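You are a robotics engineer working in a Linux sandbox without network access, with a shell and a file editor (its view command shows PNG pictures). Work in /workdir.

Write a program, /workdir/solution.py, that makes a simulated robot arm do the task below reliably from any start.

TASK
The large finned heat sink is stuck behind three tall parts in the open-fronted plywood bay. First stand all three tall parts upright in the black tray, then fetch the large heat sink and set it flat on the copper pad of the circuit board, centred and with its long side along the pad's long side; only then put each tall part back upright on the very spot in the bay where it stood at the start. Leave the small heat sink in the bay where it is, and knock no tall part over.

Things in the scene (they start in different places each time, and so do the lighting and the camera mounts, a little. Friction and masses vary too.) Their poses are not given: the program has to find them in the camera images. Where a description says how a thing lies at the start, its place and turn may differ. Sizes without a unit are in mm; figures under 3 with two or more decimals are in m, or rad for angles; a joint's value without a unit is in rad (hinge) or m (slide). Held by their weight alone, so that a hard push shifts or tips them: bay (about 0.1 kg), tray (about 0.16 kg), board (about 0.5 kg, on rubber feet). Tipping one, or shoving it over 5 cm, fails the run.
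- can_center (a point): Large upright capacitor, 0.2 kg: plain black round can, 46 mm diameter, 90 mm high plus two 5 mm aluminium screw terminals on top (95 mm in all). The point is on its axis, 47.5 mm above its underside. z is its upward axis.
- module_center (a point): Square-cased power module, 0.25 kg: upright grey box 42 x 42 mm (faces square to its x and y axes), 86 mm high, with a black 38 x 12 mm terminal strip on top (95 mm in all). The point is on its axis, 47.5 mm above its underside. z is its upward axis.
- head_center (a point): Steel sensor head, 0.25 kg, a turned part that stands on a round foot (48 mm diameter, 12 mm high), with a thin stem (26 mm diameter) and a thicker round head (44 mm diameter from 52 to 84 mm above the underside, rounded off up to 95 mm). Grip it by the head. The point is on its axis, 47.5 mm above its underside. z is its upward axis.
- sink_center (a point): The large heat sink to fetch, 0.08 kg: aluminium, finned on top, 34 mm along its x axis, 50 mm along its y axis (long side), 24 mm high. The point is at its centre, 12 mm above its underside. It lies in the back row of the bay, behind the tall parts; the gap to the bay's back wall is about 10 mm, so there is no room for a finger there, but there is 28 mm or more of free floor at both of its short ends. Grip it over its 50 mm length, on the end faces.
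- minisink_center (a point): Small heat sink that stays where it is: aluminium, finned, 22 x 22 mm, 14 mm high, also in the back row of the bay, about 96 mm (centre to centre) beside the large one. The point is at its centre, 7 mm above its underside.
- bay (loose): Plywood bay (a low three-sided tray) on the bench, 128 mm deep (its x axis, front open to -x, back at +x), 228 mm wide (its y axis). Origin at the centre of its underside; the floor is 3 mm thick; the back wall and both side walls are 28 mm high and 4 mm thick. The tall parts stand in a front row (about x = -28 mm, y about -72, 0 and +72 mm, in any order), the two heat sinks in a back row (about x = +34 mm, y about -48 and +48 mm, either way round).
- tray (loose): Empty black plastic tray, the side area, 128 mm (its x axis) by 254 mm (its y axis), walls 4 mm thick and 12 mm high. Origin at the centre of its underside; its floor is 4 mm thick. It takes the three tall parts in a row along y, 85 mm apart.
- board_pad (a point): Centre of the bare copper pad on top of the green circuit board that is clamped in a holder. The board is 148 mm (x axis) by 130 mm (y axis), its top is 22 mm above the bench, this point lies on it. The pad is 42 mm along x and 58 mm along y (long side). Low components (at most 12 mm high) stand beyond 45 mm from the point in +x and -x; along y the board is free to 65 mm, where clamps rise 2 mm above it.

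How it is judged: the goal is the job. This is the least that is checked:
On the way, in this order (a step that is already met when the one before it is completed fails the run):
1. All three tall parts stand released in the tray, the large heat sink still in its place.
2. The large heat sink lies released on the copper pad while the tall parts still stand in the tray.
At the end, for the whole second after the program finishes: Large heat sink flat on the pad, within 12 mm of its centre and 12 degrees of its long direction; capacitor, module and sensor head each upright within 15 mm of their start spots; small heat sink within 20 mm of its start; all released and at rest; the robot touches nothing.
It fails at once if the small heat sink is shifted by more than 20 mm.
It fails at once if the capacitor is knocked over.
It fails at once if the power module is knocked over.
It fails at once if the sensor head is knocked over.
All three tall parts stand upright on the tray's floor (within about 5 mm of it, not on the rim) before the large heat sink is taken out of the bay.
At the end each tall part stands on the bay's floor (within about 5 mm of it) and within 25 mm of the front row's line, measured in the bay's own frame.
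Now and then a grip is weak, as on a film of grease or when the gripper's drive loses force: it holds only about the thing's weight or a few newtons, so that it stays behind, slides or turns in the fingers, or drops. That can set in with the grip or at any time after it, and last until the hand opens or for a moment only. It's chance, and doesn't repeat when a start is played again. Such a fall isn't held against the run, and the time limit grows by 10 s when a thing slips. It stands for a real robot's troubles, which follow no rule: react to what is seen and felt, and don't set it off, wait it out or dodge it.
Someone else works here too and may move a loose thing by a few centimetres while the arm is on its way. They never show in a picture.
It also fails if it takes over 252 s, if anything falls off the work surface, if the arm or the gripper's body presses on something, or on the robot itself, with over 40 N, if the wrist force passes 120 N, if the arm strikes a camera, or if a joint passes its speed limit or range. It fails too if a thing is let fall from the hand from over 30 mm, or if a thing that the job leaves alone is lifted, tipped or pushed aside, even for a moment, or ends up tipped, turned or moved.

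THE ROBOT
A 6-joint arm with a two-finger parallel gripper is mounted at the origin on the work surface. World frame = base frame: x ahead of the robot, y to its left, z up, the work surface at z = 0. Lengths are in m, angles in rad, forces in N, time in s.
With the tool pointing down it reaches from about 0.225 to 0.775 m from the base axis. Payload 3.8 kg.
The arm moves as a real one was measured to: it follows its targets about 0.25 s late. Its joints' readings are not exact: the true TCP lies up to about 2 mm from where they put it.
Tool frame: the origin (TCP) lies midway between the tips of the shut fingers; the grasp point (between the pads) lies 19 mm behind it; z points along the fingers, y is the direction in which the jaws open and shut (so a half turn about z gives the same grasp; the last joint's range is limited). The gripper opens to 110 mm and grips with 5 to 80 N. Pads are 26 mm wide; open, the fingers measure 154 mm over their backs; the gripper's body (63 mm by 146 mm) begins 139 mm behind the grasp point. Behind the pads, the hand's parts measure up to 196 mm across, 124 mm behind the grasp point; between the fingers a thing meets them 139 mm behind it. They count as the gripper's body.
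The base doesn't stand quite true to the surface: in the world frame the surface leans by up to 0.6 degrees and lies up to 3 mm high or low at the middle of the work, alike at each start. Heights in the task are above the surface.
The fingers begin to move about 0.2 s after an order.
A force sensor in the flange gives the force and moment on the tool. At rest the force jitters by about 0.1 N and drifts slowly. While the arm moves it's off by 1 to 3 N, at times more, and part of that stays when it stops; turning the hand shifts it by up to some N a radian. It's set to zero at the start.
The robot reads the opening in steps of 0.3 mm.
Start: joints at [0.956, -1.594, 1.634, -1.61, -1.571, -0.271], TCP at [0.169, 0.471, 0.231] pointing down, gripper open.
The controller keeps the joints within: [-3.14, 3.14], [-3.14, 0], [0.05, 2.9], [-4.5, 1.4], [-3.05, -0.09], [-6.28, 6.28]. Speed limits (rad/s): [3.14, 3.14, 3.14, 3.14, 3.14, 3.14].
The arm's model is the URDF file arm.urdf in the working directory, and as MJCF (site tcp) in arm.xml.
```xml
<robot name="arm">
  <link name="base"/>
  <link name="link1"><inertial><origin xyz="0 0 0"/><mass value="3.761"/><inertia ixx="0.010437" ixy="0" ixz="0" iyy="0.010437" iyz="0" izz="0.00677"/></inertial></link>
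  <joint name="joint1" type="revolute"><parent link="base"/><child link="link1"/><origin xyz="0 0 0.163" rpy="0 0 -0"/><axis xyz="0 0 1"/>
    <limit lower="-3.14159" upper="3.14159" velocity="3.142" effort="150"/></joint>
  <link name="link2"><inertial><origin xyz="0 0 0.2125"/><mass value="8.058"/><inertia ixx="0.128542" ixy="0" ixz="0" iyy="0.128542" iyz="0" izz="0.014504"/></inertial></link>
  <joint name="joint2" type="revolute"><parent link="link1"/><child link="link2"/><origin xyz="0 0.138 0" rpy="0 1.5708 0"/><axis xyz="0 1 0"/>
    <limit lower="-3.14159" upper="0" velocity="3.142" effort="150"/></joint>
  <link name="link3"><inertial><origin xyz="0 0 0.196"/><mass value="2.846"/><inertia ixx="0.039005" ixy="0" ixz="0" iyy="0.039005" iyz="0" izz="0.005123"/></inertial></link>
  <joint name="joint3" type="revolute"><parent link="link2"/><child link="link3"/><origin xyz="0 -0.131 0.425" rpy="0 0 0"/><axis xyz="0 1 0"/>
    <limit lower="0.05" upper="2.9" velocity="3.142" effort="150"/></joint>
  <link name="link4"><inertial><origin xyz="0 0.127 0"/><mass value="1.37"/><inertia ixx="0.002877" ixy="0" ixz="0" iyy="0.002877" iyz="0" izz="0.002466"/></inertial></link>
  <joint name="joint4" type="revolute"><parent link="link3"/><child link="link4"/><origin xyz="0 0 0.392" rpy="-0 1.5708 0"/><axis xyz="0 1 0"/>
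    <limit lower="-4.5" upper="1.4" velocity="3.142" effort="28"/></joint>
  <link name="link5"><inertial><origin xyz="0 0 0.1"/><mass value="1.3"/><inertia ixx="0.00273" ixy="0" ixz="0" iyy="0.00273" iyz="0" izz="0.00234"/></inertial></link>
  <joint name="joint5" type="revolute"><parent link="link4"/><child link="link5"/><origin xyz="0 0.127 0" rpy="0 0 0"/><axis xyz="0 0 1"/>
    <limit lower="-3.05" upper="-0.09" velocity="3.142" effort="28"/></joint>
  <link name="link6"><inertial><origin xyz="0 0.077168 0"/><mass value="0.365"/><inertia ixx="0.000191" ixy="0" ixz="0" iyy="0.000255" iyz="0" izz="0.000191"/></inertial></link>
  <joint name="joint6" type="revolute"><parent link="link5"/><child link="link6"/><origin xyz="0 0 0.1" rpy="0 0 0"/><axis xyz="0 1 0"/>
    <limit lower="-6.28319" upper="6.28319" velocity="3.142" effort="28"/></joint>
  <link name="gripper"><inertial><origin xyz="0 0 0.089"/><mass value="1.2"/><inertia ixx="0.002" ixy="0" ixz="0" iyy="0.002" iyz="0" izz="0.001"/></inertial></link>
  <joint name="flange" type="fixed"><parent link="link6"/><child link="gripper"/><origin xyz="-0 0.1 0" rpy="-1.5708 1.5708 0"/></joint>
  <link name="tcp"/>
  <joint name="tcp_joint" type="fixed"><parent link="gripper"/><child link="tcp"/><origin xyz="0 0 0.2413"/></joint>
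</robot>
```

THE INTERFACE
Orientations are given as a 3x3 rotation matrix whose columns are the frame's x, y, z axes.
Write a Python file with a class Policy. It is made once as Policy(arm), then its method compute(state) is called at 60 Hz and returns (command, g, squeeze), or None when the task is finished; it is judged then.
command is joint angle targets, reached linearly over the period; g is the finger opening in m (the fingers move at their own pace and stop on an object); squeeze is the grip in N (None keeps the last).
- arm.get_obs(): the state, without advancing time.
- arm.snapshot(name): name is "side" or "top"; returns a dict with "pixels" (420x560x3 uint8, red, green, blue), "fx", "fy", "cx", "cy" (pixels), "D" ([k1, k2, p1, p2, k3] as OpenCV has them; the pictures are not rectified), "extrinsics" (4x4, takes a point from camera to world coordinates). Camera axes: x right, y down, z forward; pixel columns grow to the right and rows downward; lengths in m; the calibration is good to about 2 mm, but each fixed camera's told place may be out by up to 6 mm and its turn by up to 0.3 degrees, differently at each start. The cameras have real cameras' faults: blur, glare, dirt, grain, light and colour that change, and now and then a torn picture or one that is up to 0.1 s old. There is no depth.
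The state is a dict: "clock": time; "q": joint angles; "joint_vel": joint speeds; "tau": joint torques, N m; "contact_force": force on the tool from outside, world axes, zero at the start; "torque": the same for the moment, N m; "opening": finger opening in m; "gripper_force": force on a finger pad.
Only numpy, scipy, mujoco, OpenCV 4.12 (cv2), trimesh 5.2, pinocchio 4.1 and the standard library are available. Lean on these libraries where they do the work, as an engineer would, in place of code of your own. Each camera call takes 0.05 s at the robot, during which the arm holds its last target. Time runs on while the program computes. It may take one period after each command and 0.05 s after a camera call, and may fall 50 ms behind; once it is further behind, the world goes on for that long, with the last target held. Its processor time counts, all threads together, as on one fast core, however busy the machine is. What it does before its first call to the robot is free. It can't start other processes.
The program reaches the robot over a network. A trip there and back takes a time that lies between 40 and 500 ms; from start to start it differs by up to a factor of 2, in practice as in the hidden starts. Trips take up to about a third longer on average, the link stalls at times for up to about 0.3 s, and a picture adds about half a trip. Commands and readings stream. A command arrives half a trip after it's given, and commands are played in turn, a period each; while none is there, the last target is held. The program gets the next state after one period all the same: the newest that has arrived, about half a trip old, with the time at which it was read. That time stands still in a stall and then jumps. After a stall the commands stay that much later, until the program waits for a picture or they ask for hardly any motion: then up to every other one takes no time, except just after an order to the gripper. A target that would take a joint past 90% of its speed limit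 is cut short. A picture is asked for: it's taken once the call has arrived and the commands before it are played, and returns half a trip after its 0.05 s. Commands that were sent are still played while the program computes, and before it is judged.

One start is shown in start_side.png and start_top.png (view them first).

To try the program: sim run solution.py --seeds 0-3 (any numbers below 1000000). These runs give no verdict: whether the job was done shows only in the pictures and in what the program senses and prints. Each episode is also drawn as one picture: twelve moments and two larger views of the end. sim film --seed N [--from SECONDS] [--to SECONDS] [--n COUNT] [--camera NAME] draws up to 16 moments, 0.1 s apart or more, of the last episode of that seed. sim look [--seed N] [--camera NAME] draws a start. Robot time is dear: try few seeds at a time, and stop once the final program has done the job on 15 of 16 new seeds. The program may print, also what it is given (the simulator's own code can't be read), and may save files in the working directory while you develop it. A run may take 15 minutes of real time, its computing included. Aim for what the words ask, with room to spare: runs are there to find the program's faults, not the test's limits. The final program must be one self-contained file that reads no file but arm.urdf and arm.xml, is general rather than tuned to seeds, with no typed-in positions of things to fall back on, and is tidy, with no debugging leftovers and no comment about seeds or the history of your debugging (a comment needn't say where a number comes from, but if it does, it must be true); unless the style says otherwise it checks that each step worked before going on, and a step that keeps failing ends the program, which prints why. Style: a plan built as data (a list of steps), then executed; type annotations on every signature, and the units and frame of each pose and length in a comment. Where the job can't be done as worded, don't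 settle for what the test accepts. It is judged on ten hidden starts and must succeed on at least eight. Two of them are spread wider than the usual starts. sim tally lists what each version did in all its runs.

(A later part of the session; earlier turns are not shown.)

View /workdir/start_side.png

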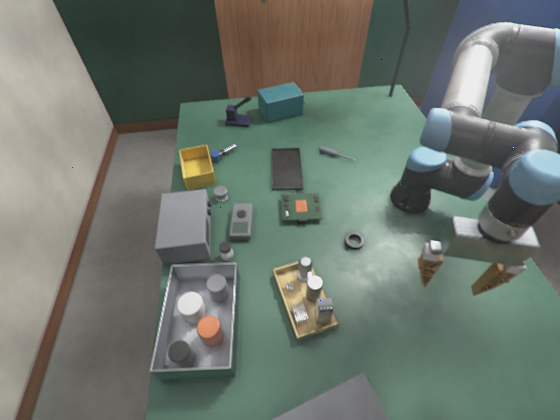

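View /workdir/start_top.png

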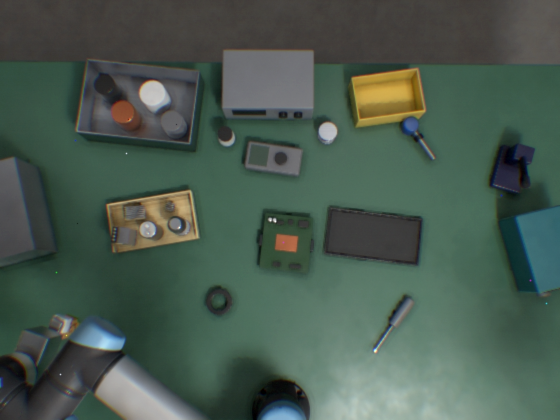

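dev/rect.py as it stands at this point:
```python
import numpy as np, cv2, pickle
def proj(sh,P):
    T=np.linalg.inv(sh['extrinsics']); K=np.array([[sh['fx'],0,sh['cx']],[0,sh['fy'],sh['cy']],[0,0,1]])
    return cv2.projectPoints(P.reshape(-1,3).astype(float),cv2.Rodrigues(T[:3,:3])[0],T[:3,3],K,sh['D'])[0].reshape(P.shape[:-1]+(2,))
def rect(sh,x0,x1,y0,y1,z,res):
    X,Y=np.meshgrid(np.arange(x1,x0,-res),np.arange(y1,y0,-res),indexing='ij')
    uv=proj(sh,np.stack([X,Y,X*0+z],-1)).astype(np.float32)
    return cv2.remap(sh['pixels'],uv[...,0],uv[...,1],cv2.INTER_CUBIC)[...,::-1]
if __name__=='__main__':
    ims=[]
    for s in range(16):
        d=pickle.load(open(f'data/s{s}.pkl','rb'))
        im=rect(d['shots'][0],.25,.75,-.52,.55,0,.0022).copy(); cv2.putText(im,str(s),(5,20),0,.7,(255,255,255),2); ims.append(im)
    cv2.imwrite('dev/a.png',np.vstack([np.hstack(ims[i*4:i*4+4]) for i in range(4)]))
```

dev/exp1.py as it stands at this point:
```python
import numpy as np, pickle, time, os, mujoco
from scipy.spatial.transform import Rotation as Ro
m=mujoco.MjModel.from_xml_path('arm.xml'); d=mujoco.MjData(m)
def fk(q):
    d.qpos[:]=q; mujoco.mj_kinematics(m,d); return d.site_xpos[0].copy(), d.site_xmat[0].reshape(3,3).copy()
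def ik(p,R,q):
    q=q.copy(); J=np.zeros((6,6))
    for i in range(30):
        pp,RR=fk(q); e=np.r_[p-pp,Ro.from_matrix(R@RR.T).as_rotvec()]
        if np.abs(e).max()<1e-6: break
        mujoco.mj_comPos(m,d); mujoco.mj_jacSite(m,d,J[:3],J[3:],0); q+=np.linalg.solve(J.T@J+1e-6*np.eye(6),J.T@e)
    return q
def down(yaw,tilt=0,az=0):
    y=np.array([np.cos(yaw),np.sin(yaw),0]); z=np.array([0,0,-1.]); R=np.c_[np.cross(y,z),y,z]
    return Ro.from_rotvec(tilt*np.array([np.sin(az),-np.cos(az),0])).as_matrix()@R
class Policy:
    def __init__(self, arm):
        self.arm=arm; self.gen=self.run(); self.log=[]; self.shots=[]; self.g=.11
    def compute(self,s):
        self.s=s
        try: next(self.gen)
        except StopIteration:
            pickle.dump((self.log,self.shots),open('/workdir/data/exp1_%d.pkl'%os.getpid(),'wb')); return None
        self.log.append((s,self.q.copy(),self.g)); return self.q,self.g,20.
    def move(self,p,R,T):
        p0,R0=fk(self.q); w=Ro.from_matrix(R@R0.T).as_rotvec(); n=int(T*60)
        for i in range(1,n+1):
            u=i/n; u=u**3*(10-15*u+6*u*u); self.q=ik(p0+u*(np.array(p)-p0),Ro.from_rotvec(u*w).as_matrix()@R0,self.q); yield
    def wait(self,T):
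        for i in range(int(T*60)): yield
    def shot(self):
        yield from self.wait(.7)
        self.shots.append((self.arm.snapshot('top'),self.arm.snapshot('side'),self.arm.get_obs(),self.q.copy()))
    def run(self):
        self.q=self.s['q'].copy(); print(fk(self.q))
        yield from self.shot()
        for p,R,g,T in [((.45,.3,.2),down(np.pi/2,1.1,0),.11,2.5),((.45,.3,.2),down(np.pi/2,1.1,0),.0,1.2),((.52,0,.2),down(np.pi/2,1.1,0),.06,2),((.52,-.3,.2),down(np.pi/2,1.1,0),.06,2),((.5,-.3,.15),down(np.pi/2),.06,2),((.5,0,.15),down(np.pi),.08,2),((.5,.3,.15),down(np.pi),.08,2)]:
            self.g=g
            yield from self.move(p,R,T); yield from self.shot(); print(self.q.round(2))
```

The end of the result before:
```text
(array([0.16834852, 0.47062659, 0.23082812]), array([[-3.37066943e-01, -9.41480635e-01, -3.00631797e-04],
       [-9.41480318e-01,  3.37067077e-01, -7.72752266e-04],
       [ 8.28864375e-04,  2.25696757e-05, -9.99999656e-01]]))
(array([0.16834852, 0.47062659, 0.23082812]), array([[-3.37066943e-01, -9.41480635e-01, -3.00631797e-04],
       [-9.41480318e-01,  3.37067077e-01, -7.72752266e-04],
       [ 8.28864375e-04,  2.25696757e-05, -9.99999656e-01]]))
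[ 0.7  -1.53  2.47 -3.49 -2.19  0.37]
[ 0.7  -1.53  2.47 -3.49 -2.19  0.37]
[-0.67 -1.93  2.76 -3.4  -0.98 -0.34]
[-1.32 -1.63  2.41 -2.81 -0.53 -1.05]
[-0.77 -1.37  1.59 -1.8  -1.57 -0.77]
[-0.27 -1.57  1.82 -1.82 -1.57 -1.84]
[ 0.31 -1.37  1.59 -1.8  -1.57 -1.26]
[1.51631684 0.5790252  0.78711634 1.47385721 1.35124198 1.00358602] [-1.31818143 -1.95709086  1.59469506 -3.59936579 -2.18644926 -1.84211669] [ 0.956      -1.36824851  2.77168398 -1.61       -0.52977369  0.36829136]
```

```bash
cd /workdir; sed -i 's/(.45,.3,.2),down(np.pi\/2,1.1,0)/(.55,.3,.17),down(np.pi\/2,.85,.5)/g; s/(.52,0,.2),down(np.pi\/2,1.1,0)/(.6,0,.17),down(np.pi\/2,.85,0)/; s/(.52,-.3,.2),down(np.pi\/2,1.1,0)/(.55,-.3,.17),down(np.pi\/2,.85,-.5)/' dev/exp1.py;  sed -i 's/down(np.pi\/2,.85,.5)/down(np.pi\/2+.5,.85,.5)/g; s/down(np.pi\/2,.85,-.5)/down(np.pi\/2-.5,.85,-.5)/' dev/exp1.py; sim run dev/exp1.py --seeds 1; cat > dev/v1.py <<'E'
import sys,glob; sys.path.insert(0,'dev')
from exp1 import *; from rect import *
log,shots=pickle.load(open(glob.glob('data/exp1*')[0],'rb'))
A=[];B=[]
for t,s,o,q in shots:
    p,R=fk(o['q']); print((p-fk(q)[0]).round(4), o['opening'],o['contact_force'].round(2))
    A.append(np.vstack([t['pixels'],s['pixels']])[...,::-1])
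    col=[]
    for sh in (t,s):
        c=proj(sh,(p-.06*R[:,2])[None])[0].round()
        im=cv2.resize(cv2.getRectSubPix(sh['pixels'],(101,101),tuple(c))[...,::-1],None,fx=4.5,fy=4.5,interpolation=cv2.INTER_CUBIC)
        for sg in (-1,1):
            for k in (0,.05,.1):
                u=(proj(sh,(p+sg*R[:,1]*o['opening']/2-k*R[:,2])[None])[0]-c+50.5)*4.5; cv2.circle(im,tuple(u.astype(int)),2,(0,0,255),-1)
        col.append(im)
    B.append(np.vstack(col))
cv2.imwrite('dev/a.png',np.vstack([np.hstack(A[:4]),np.hstack(A[4:])]));cv2.imwrite('dev/b.png',np.vstack([np.hstack(B[:4]),np.hstack(B[4:])]))
for s,q,g in log[::20]: print(round(s['clock'],2),((fk(q)[0]-fk(s['q'])[0])*1e3).round(1),s['contact_force'].round(1),round(s['opening'],4),g,round(s['gripper_force'],1))
E
python dev/v1.py
```

View /workdir/dev/a.png

View /workdir/dev/b.png

```text
seed 1: ran (28.02 s)
  peaks (forces smoothed over 0.04 s; joint_speed as a share of its limit): {'wrist_N': 0.63, 'joint_speed': 0.38}
  printed:
    (array([0.16852092, 0.47074897, 0.23109006]), array([[-3.37078441e-01, -9.41476566e-01, -1.23784619e-05],
           [-9.41476566e-01,  3.37078441e-01,  3.04302072e-06],
           [ 1.30757994e-06,  1.26797685e-05, -1.00000000e+00]]))
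    [ 0.13 -1.6   2.34 -3.13 -1.29 -0.25]
    [ 0.13 -1.6   2.34 -3.13 -1.29 -0.25]
    [-0.4  -1.67  2.41 -3.11 -1.27 -0.27]
    [-0.87 -1.6   2.34 -3.13 -1.3  -0.25]
    [-0.77 -1.37  1.59 -1.8  -1.57 -0.77]
    [-0.27 -1.57  1.82 -1.82 -1.57 -1.84]
    [ 0.31 -1.37  1.59 -1.8  -1.57 -1.26]
seed 1 drawn, picture: /workdir/pics/film_17_1.png
1 run
[-0.  0. -0.] 0.11010299999999999 [0.07 0.16 0.08]
[ 0. -0. -0.] 0.11010299999999999 [-6.94 -2.2  -4.15]
[-0.      0.     -0.0001] 0.000321 [-7.07 -2.53 -4.35]
[-0.  0. -0.] 0.060027 [-9.82 -0.18 -4.44]
[-0.  0.  0.] 0.060027 [-11.98   3.97  -4.45]
[-0. -0.  0.] 0.060027 [-7.27 -0.57  0.28]
[0. 0. 0.] 0.079929 [ 1.73  1.6  -0.08]
[-0. -0. -0.] 0.079929 [ 1.99  1.81 -0.14]
0.0 [0. 0. 0.] [0. 0. 0.] 0.1104 0.11 0.0
0.21 [ 0. -0. -0.] [-0.1  0.  -0. ] 0.1104 0.11 0.0
0.51 [ 0. -0. -0.] [0.1 0.2 0.2] 0.1101 0.11 0.0
1.73 [ 6.4 -2.8 -1. ] [0.1 0.2 0.1] 0.1101 0.11 0.0
2.1 [ 42.1 -18.9  -6.8] [-0.2  0.5  0.1] 0.1101 0.11 0.0
2.38 [102.4 -46.1 -16.4] [-0.4  0.9  0.5] 0.1101 0.11 0.0
2.77 [140.  -64.  -22.4] [-2.7 -0.3  0.9] 0.1101 0.11 0.0
3.1 [146.  -68.2 -22.8] [-3.  -2.2 -1.5] 0.1101 0.11 0.0
3.43 [115.6 -55.1 -17.7] [-3.6 -2.9 -1. ] 0.1101 0.11 0.0
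3.76 [ 62.8 -30.6  -9.5] [-4.4 -2.2 -4.4] 0.1101 0.11 0.0
4.1 [16.  -7.9 -2.3] [-6.7 -2.4 -4.7] 0.1101 0.11 0.0
4.42 [ 1.9 -0.9 -0.2] [-6.7 -2.6 -4.3] 0.1101 0.11 0.0
5.66 [-0. -0. -0.] [-7.2 -2.3 -4.2] 0.1101 0.0 0.0
6.01 [-0.  0. -0.] [-7.  -2.3 -4.4] 0.1101 0.0 0.0
6.34 [ 0.  0. -0.] [-7.1 -2.2 -4.3] 0.0096 0.0 0.0
6.67 [ 0. -0.  0.] [-7.1 -2.4 -4.1] 0.0003 0.0 0.0
7.01 [-0.  0.  0.] [-7.  -2.5 -4.3] 0.0003 0.0 0.0
7.33 [ 0. -0.  0.] [-6.9 -2.4 -4.3] 0.0003 0.0 0.0
8.62 [ 0.5 -3.2 -0. ] [-6.8 -2.6 -4.3] 0.0003 0.06 0.0
8.93 [  6.6 -39.4  -0. ] [-7.3 -2.3 -4.4] 0.0074 0.06 0.0
9.29 [  17.4 -104.7    0. ] [-6.5 -0.6 -4.5] 0.06 0.06 0.0
9.62 [ 2.400e+01 -1.473e+02 -1.000e-01] [-8.7 -1.6 -3.8] 0.06 0.06 0.0
9.94 [ 2.12e+01 -1.34e+02 -1.00e-01] [-8.5 -1.5 -5.4] 0.06 0.06 0.0
10.29 [ 10.3 -68.2  -0. ] [-7.2 -2.4 -3.8] 0.06 0.06 0.0
10.63 [  2.2 -15.2   0. ] [-9.6 -0.9 -5.4] 0.06 0.06 0.0
10.92 [ 0.3 -2.1  0. ] [-9.8  0.3 -4.3] 0.06 0.06 0.0
12.17 [-0.3 -2.  -0. ] [-10.1  -0.1  -4.7] 0.06 0.06 0.0
12.49 [ -5.6 -33.5  -0. ] [-10.2   0.2  -4.2] 0.06 0.06 0.0
12.83 [-15.8 -94.8   0. ] [-9.6  0.7 -4.2] 0.06 0.06 0.0
13.17 [ -23.2 -136.     0. ] [-10.6   2.5  -2.9] 0.06 0.06 0.0
13.49 [ -22.5 -128.3    0. ] [-13.3   0.8  -4.4] 0.06 0.06 0.0
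13.83 [-13.  -72.1  -0.1] [-10.4   1.8  -5.9] 0.06 0.06 0.0
14.14 [ -3.9 -21.    0. ] [-11.8   3.2  -4.1] 0.06 0.06 0.0
14.47 [-0.4 -2.2  0. ] [-12.4   4.2  -4.9] 0.06 0.06 0.0
15.78 [-0.2  0.  -0.1] [-12.2   3.9  -4.6] 0.06 0.06 0.0
16.12 [-4.7  0.  -1.9] [-12.2   3.9  -4.6] 0.06 0.06 0.0
16.45 [-15.1   0.   -5.8] [-11.9   3.9  -4.4] 0.06 0.06 0.0
16.75 [-25.1   0.6  -9. ] [-12.3   3.6  -3.1] 0.06 0.06 0.0
17.12 [-23.9   1.7  -7.5] [-10.9   2.3  -1.8] 0.06 0.06 0.0
17.43 [-15.4   1.1  -4.5] [-9.6  0.5 -1. ] 0.06 0.06 0.0
17.78 [-4.3  0.3 -1. ] [-7.7  0.4 -0. ] 0.06 0.06 0.0
18.11 [-0.6  0.  -0.1] [-7.1  0.1  0. ] 0.06 0.06 0.0
19.38 [-0.   0.5 -0. ] [-7.5 -0.5  0.2] 0.06 0.08 0.0
19.74 [ 0.  23.7  0. ] [-7.6 -0.6  0.4] 0.06 0.08 0.0
20.04 [ 0.  86.7  0.1] [-8.3 -0.4  0.1] 0.0796 0.08 0.0
20.39 [ -0.3 141.6  -0. ] [-6.2 -2.7  0.4] 0.0799 0.08 0.0
20.73 [ -1.1 144.7  -0.2] [-3.2 -2.8  0.2] 0.0799 0.08 0.0
21.05 [-1.4 94.6 -0.2] [-0.5 -0.4 -0.1] 0.0799 0.08 0.0
21.41 [-0.6 27.1 -0. ] [1.1 0.3 0.4] 0.0799 0.08 0.0
21.74 [-0.1  3.2 -0.1] [1.4 1.4 0.3] 0.0799 0.08 0.0
22.99 [ 0.   0.2 -0. ] [ 1.6  1.6 -0. ] 0.0799 0.08 0.0
23.35 [ 0.1 19.3  0. ] [1.5 1.5 0.1] 0.0799 0.08 0.0
23.68 [-0.1 76.3  0. ] [ 1.8  1.5 -0.2] 0.0799 0.08 0.0
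24.01 [ -0.3 132.5   0. ] [ 2.   2.4 -0.1] 0.0799 0.08 0.0
24.32 [ -1.1 145.3  -0. ] [ 2.7 -1.   0.1] 0.0799 0.08 0.0
24.67 [-1.4 95.7 -0.2] [ 1.4  3.  -0.7] 0.0799 0.08 0.0
24.98 [-0.7 34.7 -0.1] [ 2.4  1.5 -0.9] 0.0799 0.08 0.0
25.34 [-0.1  3.9  0. ] [ 1.6  2.  -0.1] 0.0799 0.08 0.0
```

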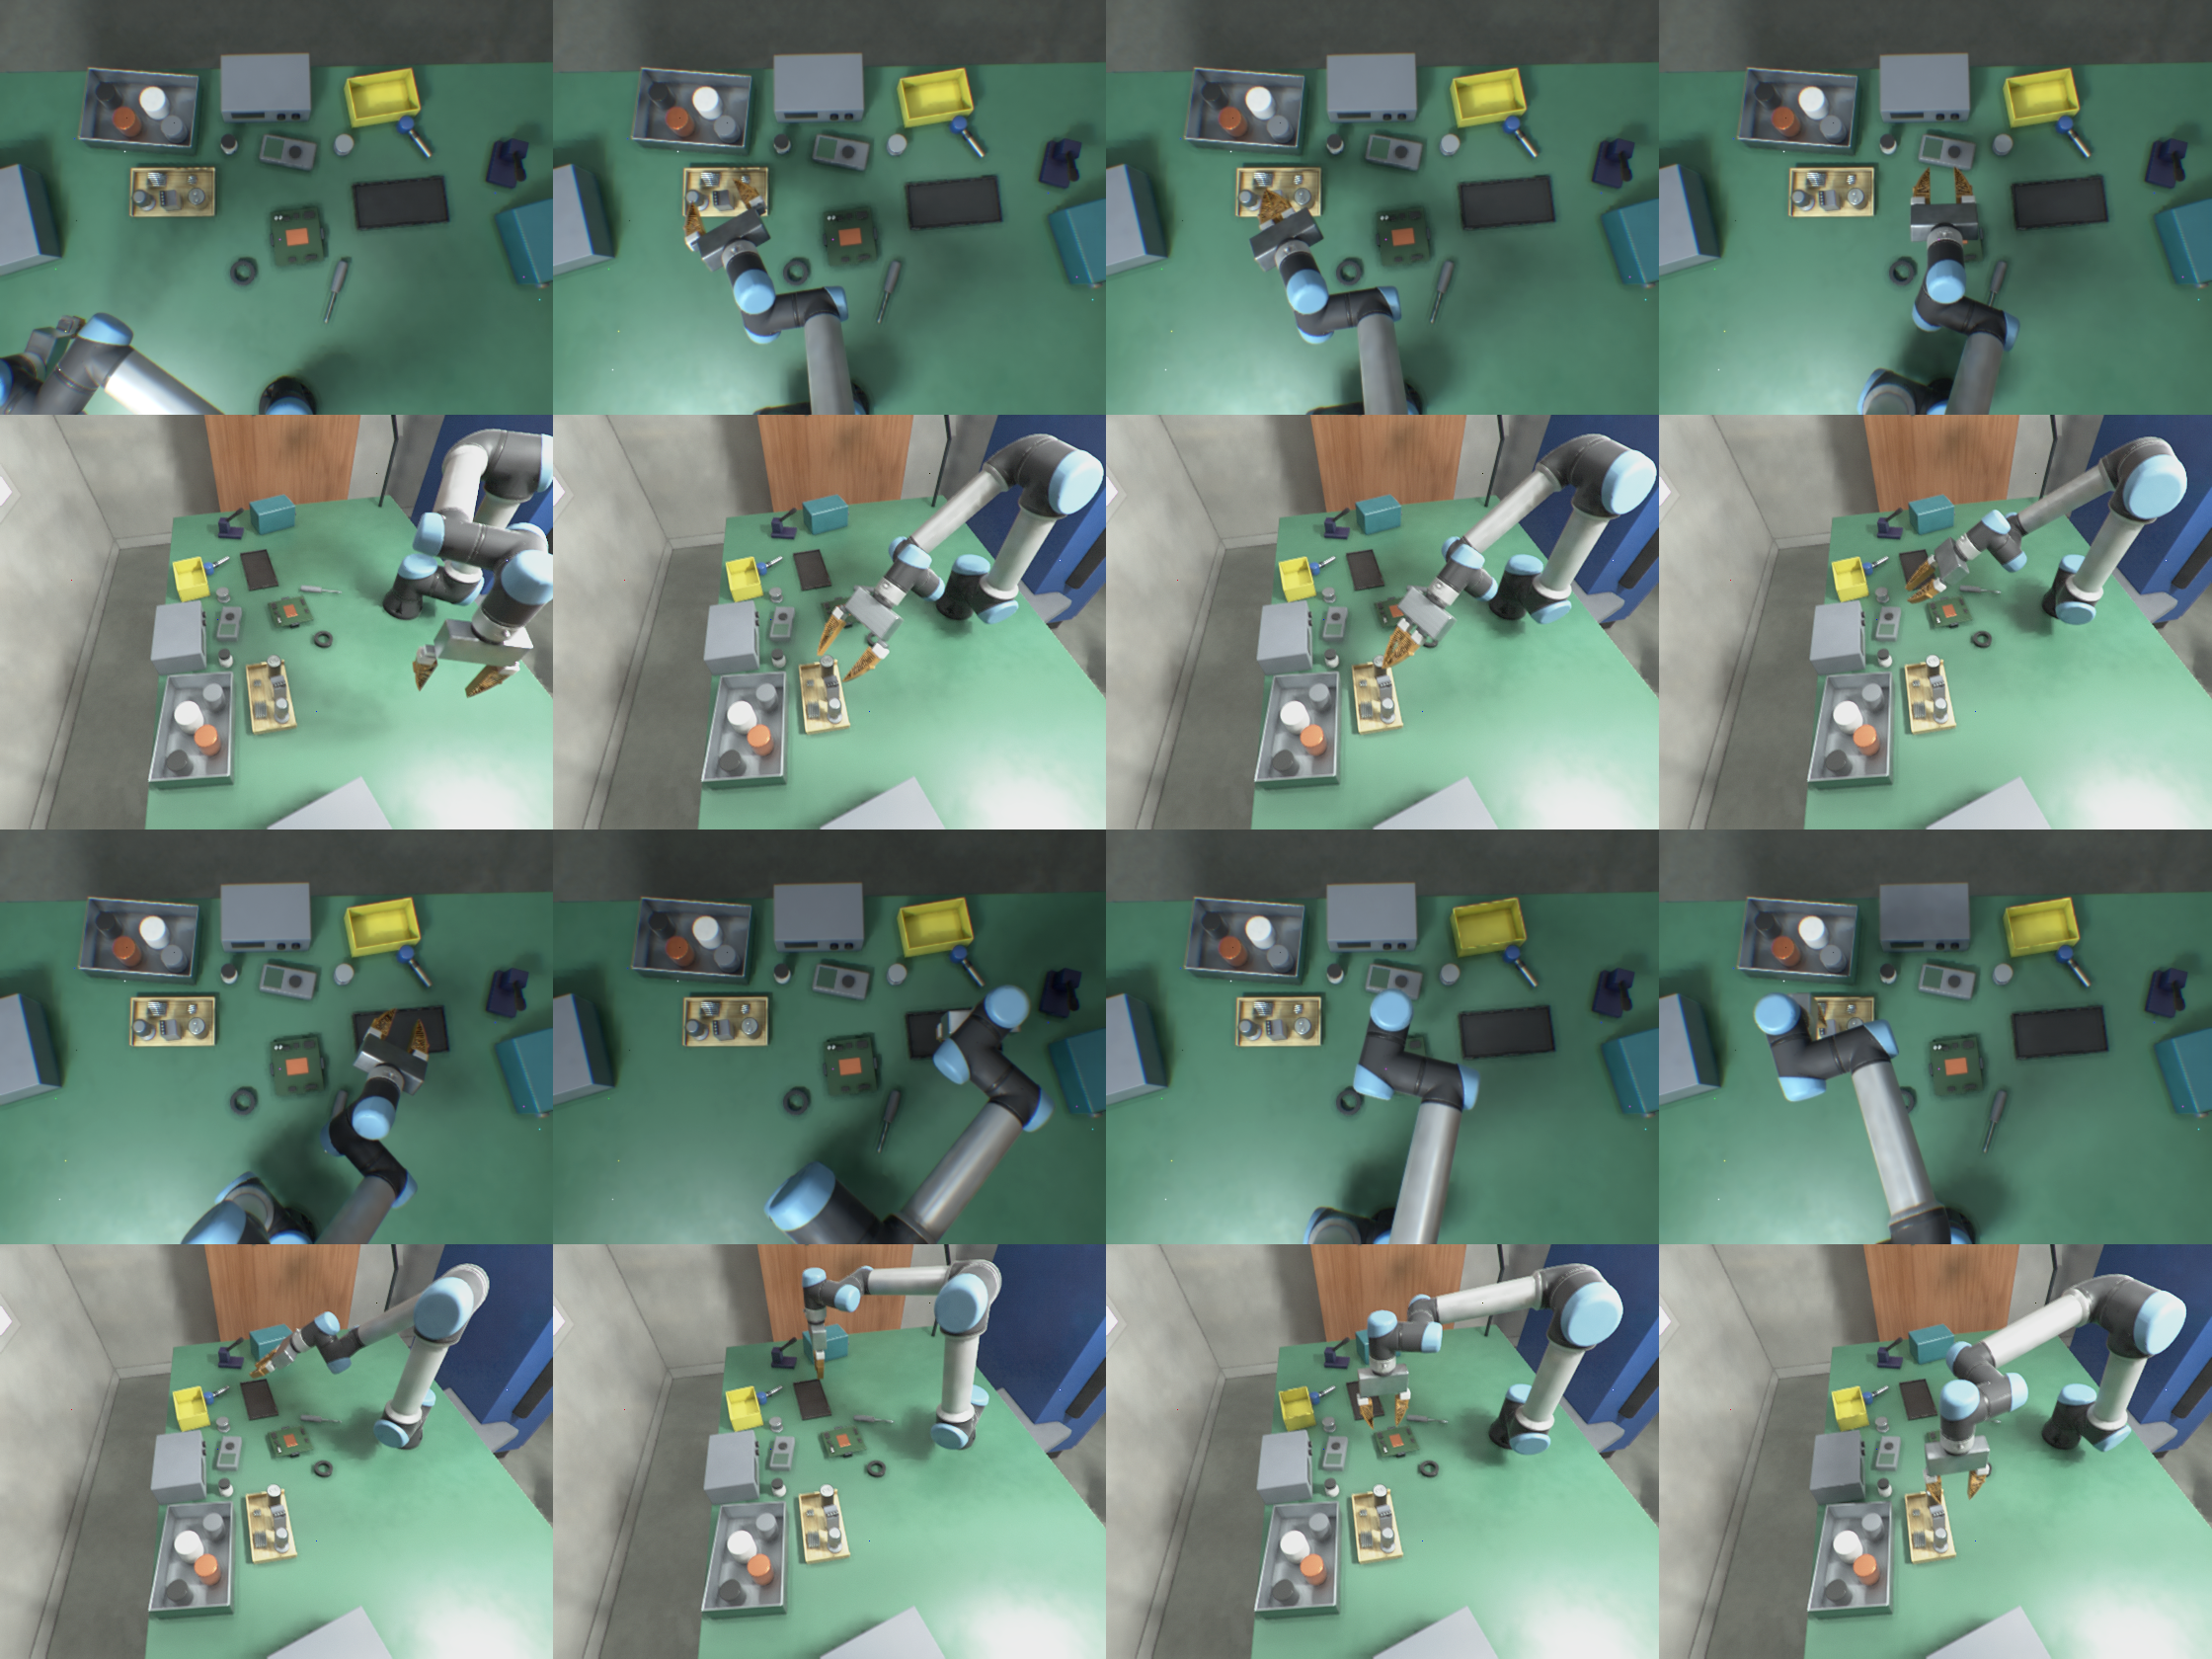

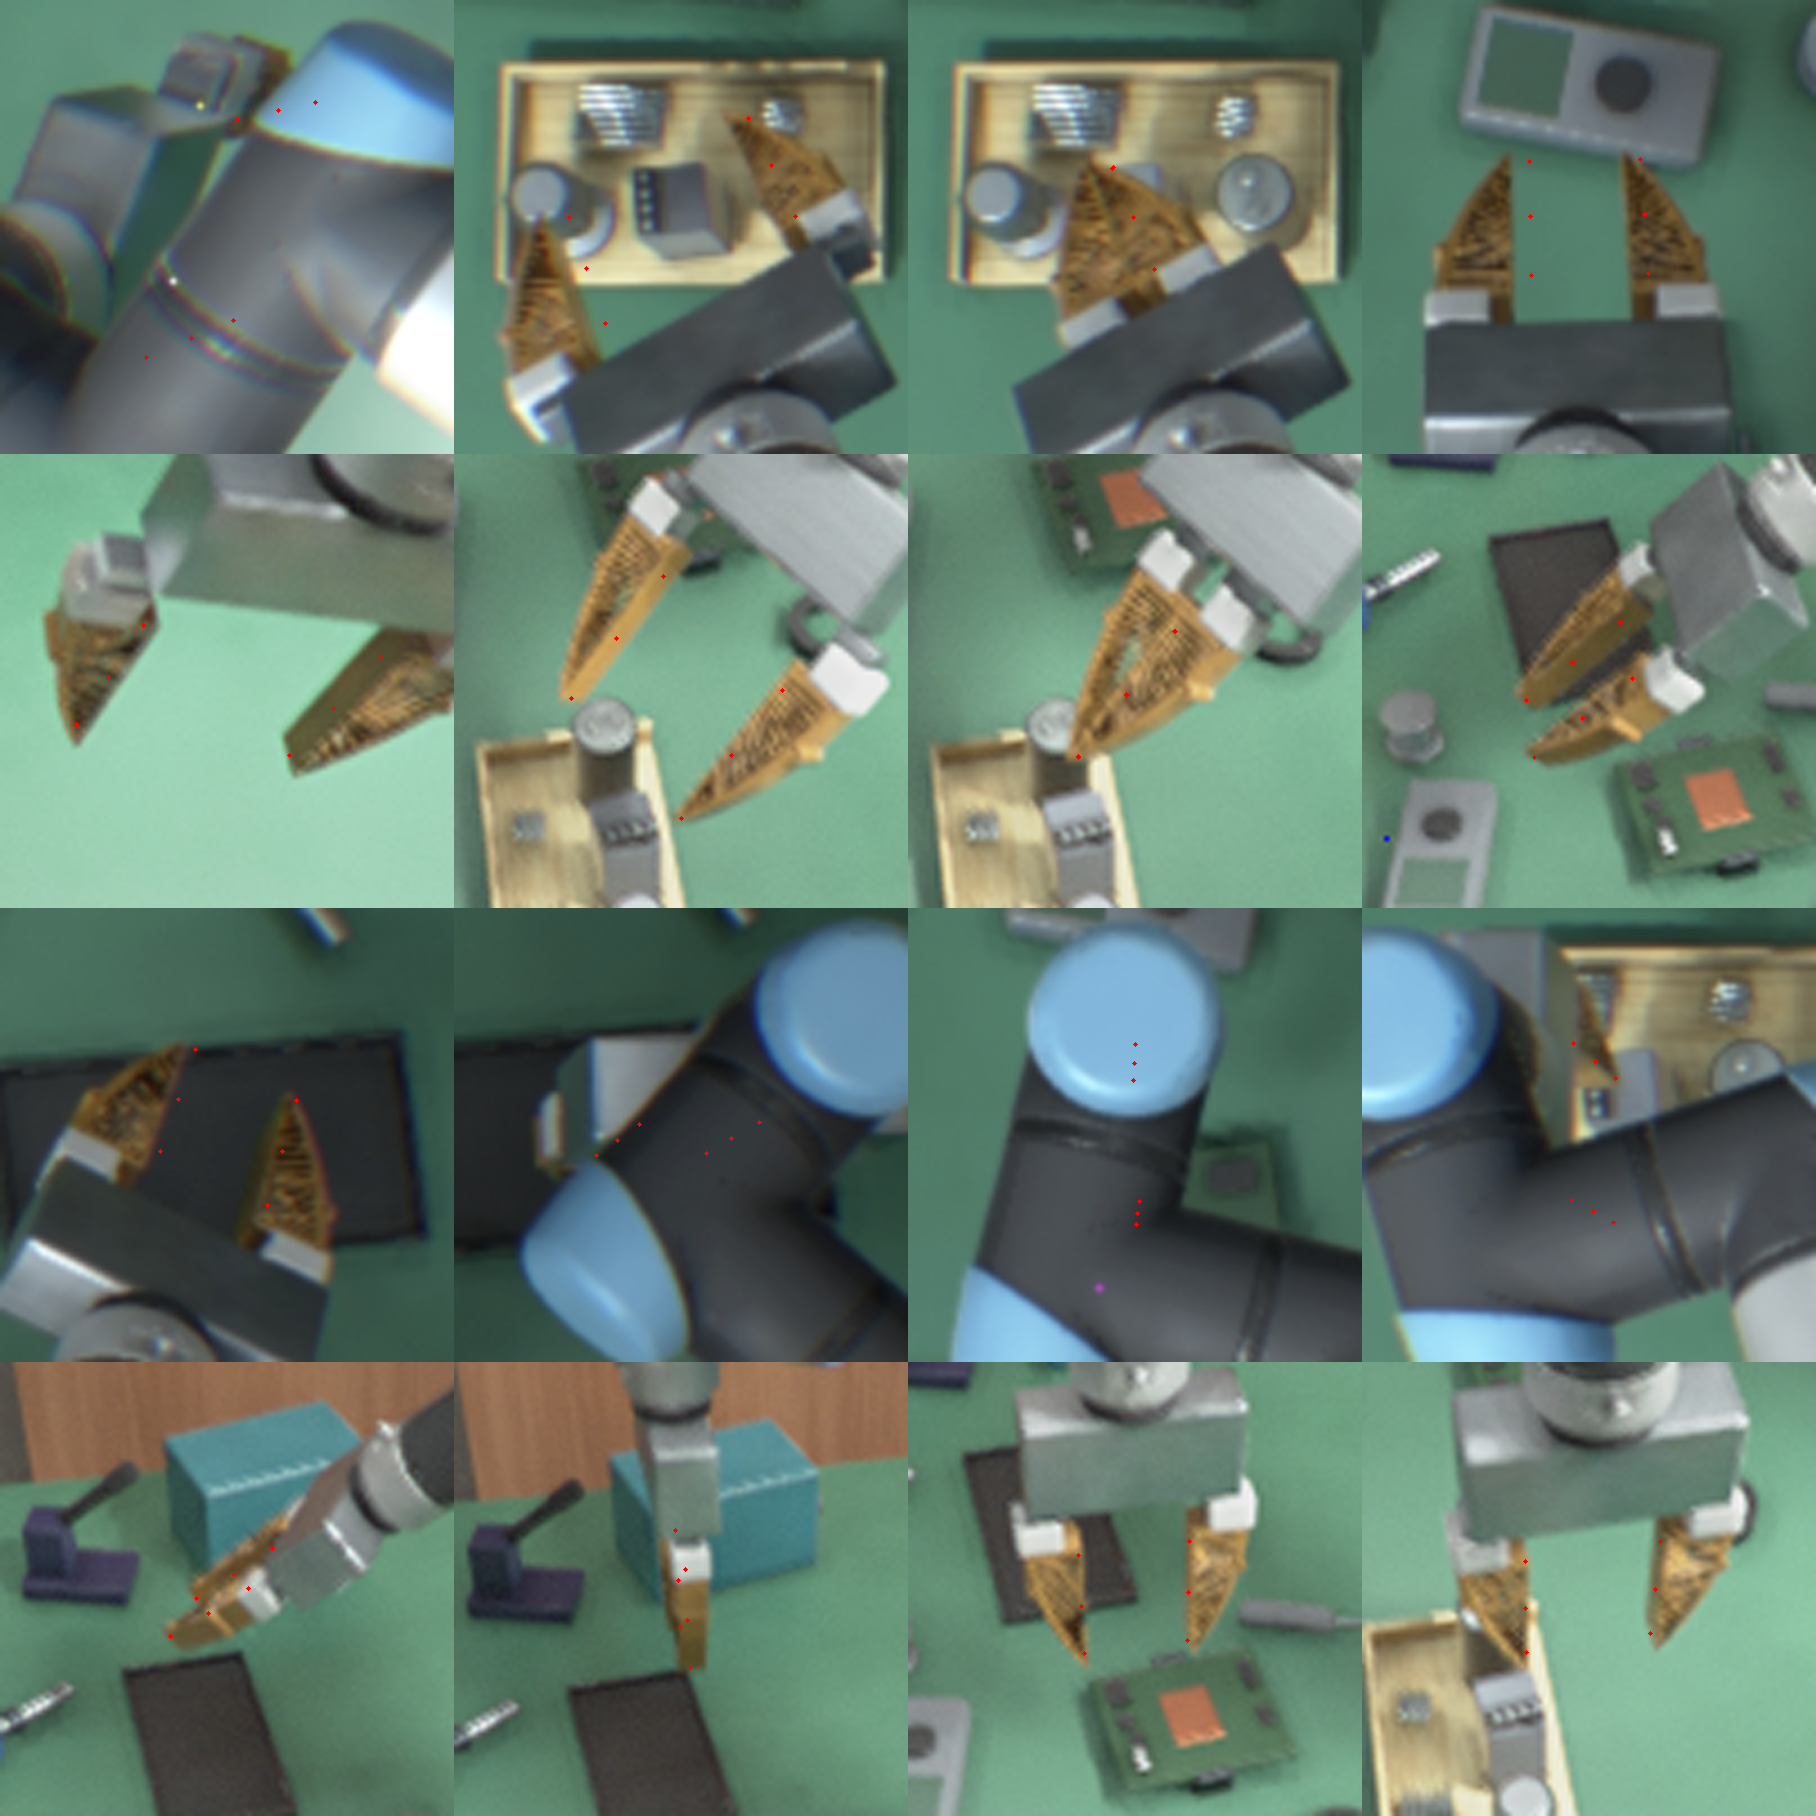

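```bash
cd /workdir; cat > dev/exp2.py <<'E'
exec(open('/workdir/dev/exp1.py').read().replace('exp1_','exp2_'))
def run(self):
    self.q=self.s['q'].copy()
    yield from self.shot()
    self.g=.07
    for p,a in [((.54,.3,.15),.5),((.58,0,.15),0),((.54,-.3,.15),-.5)]:
        yield from self.move(p,down(np.pi/2+a,.9,a),1.8); yield from self.shot()
    print(os.getpid())
Policy.run=run
E
cat > dev/exp3.py <<'E'
exec(open('/workdir/dev/exp1.py').read().replace('exp1_','exp3_'))
def run(self):
    self.q=self.s['q'].copy(); self.g=0; R=down(np.pi)
    for x,y in [(.36,.4),(.58,.12),(.36,-.4),(.62,-.12)]:
        yield from self.move((x,y,.15),R,2); yield from self.move((x,y,.012),R,1.2); yield from self.wait(.8)
        f0=self.s['contact_force'][2]; z=.012; L=[]
        while z>-.012 and self.s['contact_force'][2]-f0<4:
            z-=.008/60; self.q=ik(np.array([x,y,z]),R,self.q); yield
            L.append((z,fk(self.s['q'])[0][2],self.s['contact_force'][2]-f0))
        for i in range(50):
            yield
            L.append((z,fk(self.s['q'])[0][2],self.s['contact_force'][2]-f0))
        print(x,y); print((np.array(L)[-70::4]*[1e3,1e3,1]).round(1).T)
        yield from self.move((x,y,.15),R,1.2)
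Policy.run=run
E
sim run dev/exp3.py --seeds 1; sim run dev/exp2.py --seeds 2-9 | tee dev/exp2.log | grep -v drawn
```

```text
seed 1: ran (32.87 s)
  peaks (forces smoothed over 0.04 s; joint_speed as a share of its limit): {'wrist_N': 54.7, 'joint_speed': 0.33}
  printed:
    0.36 0.4
    [[ 1.1  0.5  0.  -0.5 -1.1 -1.5 -1.5 -1.5 -1.5 -1.5 -1.5 -1.5 -1.5 -1.5
      -1.5 -1.5 -1.5 -1.5]
     [ 5.3  4.9  4.2  3.8  3.2  2.9  2.6  2.3  2.1  1.9  1.5  1.3  1.2  1.2
       1.1  1.   1.   1. ]
     [ 0.5  0.7  0.3  0.5  1.2  5.5 10.3 14.8 20.4 24.8 34.  40.  44.2 44.9
      47.1 49.1 49.9 50. ]]
    0.58 0.12
    [[ 0.5  0.  -0.5 -1.1 -1.6 -2.  -2.  -2.  -2.  -2.  -2.  -2.  -2.  -2.
      -2.  -2.  -2.  -2. ]
     [ 4.8  4.5  3.8  3.5  2.8  2.5  2.2  1.9  1.6  1.6  1.3  1.   0.9  0.8
       0.8  0.7  0.7  0.6]
     [ 0.3  0.2  0.2  0.4  0.8  5.5  9.1 15.1 21.  24.1 28.8 36.7 39.6 41.9
      43.3 43.9 44.5 44.8]]
    0.36 -0.4
    [[-1.7 -2.3 -2.8 -3.3 -3.9 -4.3 -4.3 -4.3 -4.3 -4.3 -4.3 -4.3 -4.3 -4.3
      -4.3 -4.3 -4.3 -4.3]
     [ 2.8  2.1  1.5  1.   0.4  0.1 -0.3 -0.4 -0.8 -1.  -1.3 -1.4 -1.6 -1.7
      -1.7 -1.8 -1.8 -1.8]
     [ 0.4 -0.1  0.1  0.2  0.6  6.1 11.2 14.9 22.5 28.3 35.2 40.5 43.3 45.9
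      47.9 48.9 50.2 50.5]]
    0.62 -0.12
    [[ 0.  -0.5 -1.1 -1.6 -2.1 -2.5 -2.5 -2.5 -2.5 -2.5 -2.5 -2.5 -2.5 -2.5
      -2.5 -2.5 -2.5 -2.5]
     [ 4.3  4.   3.2  2.6  2.1  1.8  1.6  1.3  1.1  0.8  0.7  0.5  0.3  0.2
       0.2  0.2  0.2  0.2]
     [ 0.2 -0.   0.3  0.1  1.8  6.4  9.4 15.2 19.3 24.8 29.9 33.9 36.8 38.5
      39.7 40.  40.7 40.9]]
seed 1 drawn, picture: /workdir/pics/film_18_1.png
1 run
seed 2: ran (14.32 s)
  peaks (forces smoothed over 0.04 s; joint_speed as a share of its limit): {'wrist_N': 0.99, 'joint_speed': 0.53}; upsets: ['tray was moved 19 mm at 10.8 s']
  printed:
    7206
seed 3: ran (12.53 s)
  peaks (forces smoothed over 0.04 s; joint_speed as a share of its limit): {'wrist_N': 1.0, 'joint_speed': 0.54}; upsets: ['tray was moved 25 mm at 5.7 s']
  printed:
    7207
seed 4: ran (13.22 s)
  peaks (forces smoothed over 0.04 s; joint_speed as a share of its limit): {'wrist_N': 1.01, 'joint_speed': 0.53}
  printed:
    7208
seed 5: ran (13.44 s)
  peaks (forces smoothed over 0.04 s; joint_speed as a share of its limit): {'wrist_N': 1.01, 'joint_speed': 0.54}
  printed:
    7213
seed 6: ran (13.98 s)
  peaks (forces smoothed over 0.04 s; joint_speed as a share of its limit): {'wrist_N': 0.97, 'joint_speed': 0.54}
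  printed:
    8855
seed 7: ran (12.39 s)
  peaks (forces smoothed over 0.04 s; joint_speed as a share of its limit): {'wrist_N': 0.97, 'joint_speed': 0.54}
  printed:
    8858
seed 8: ran (12.94 s)
  peaks (forces smoothed over 0.04 s; joint_speed as a share of its limit): {'wrist_N': 1.59, 'joint_speed': 0.54}; upsets: ['tray was moved 16 mm at 6.6 s']
  printed:
    8861
seed 9: ran (12.43 s)
  peaks (forces smoothed over 0.04 s; joint_speed as a share of its limit): {'wrist_N': 0.97, 'joint_speed': 0.54}; upsets: ['tray was moved 22 mm at 9.2 s']
  printed:
    8864
8 run
```

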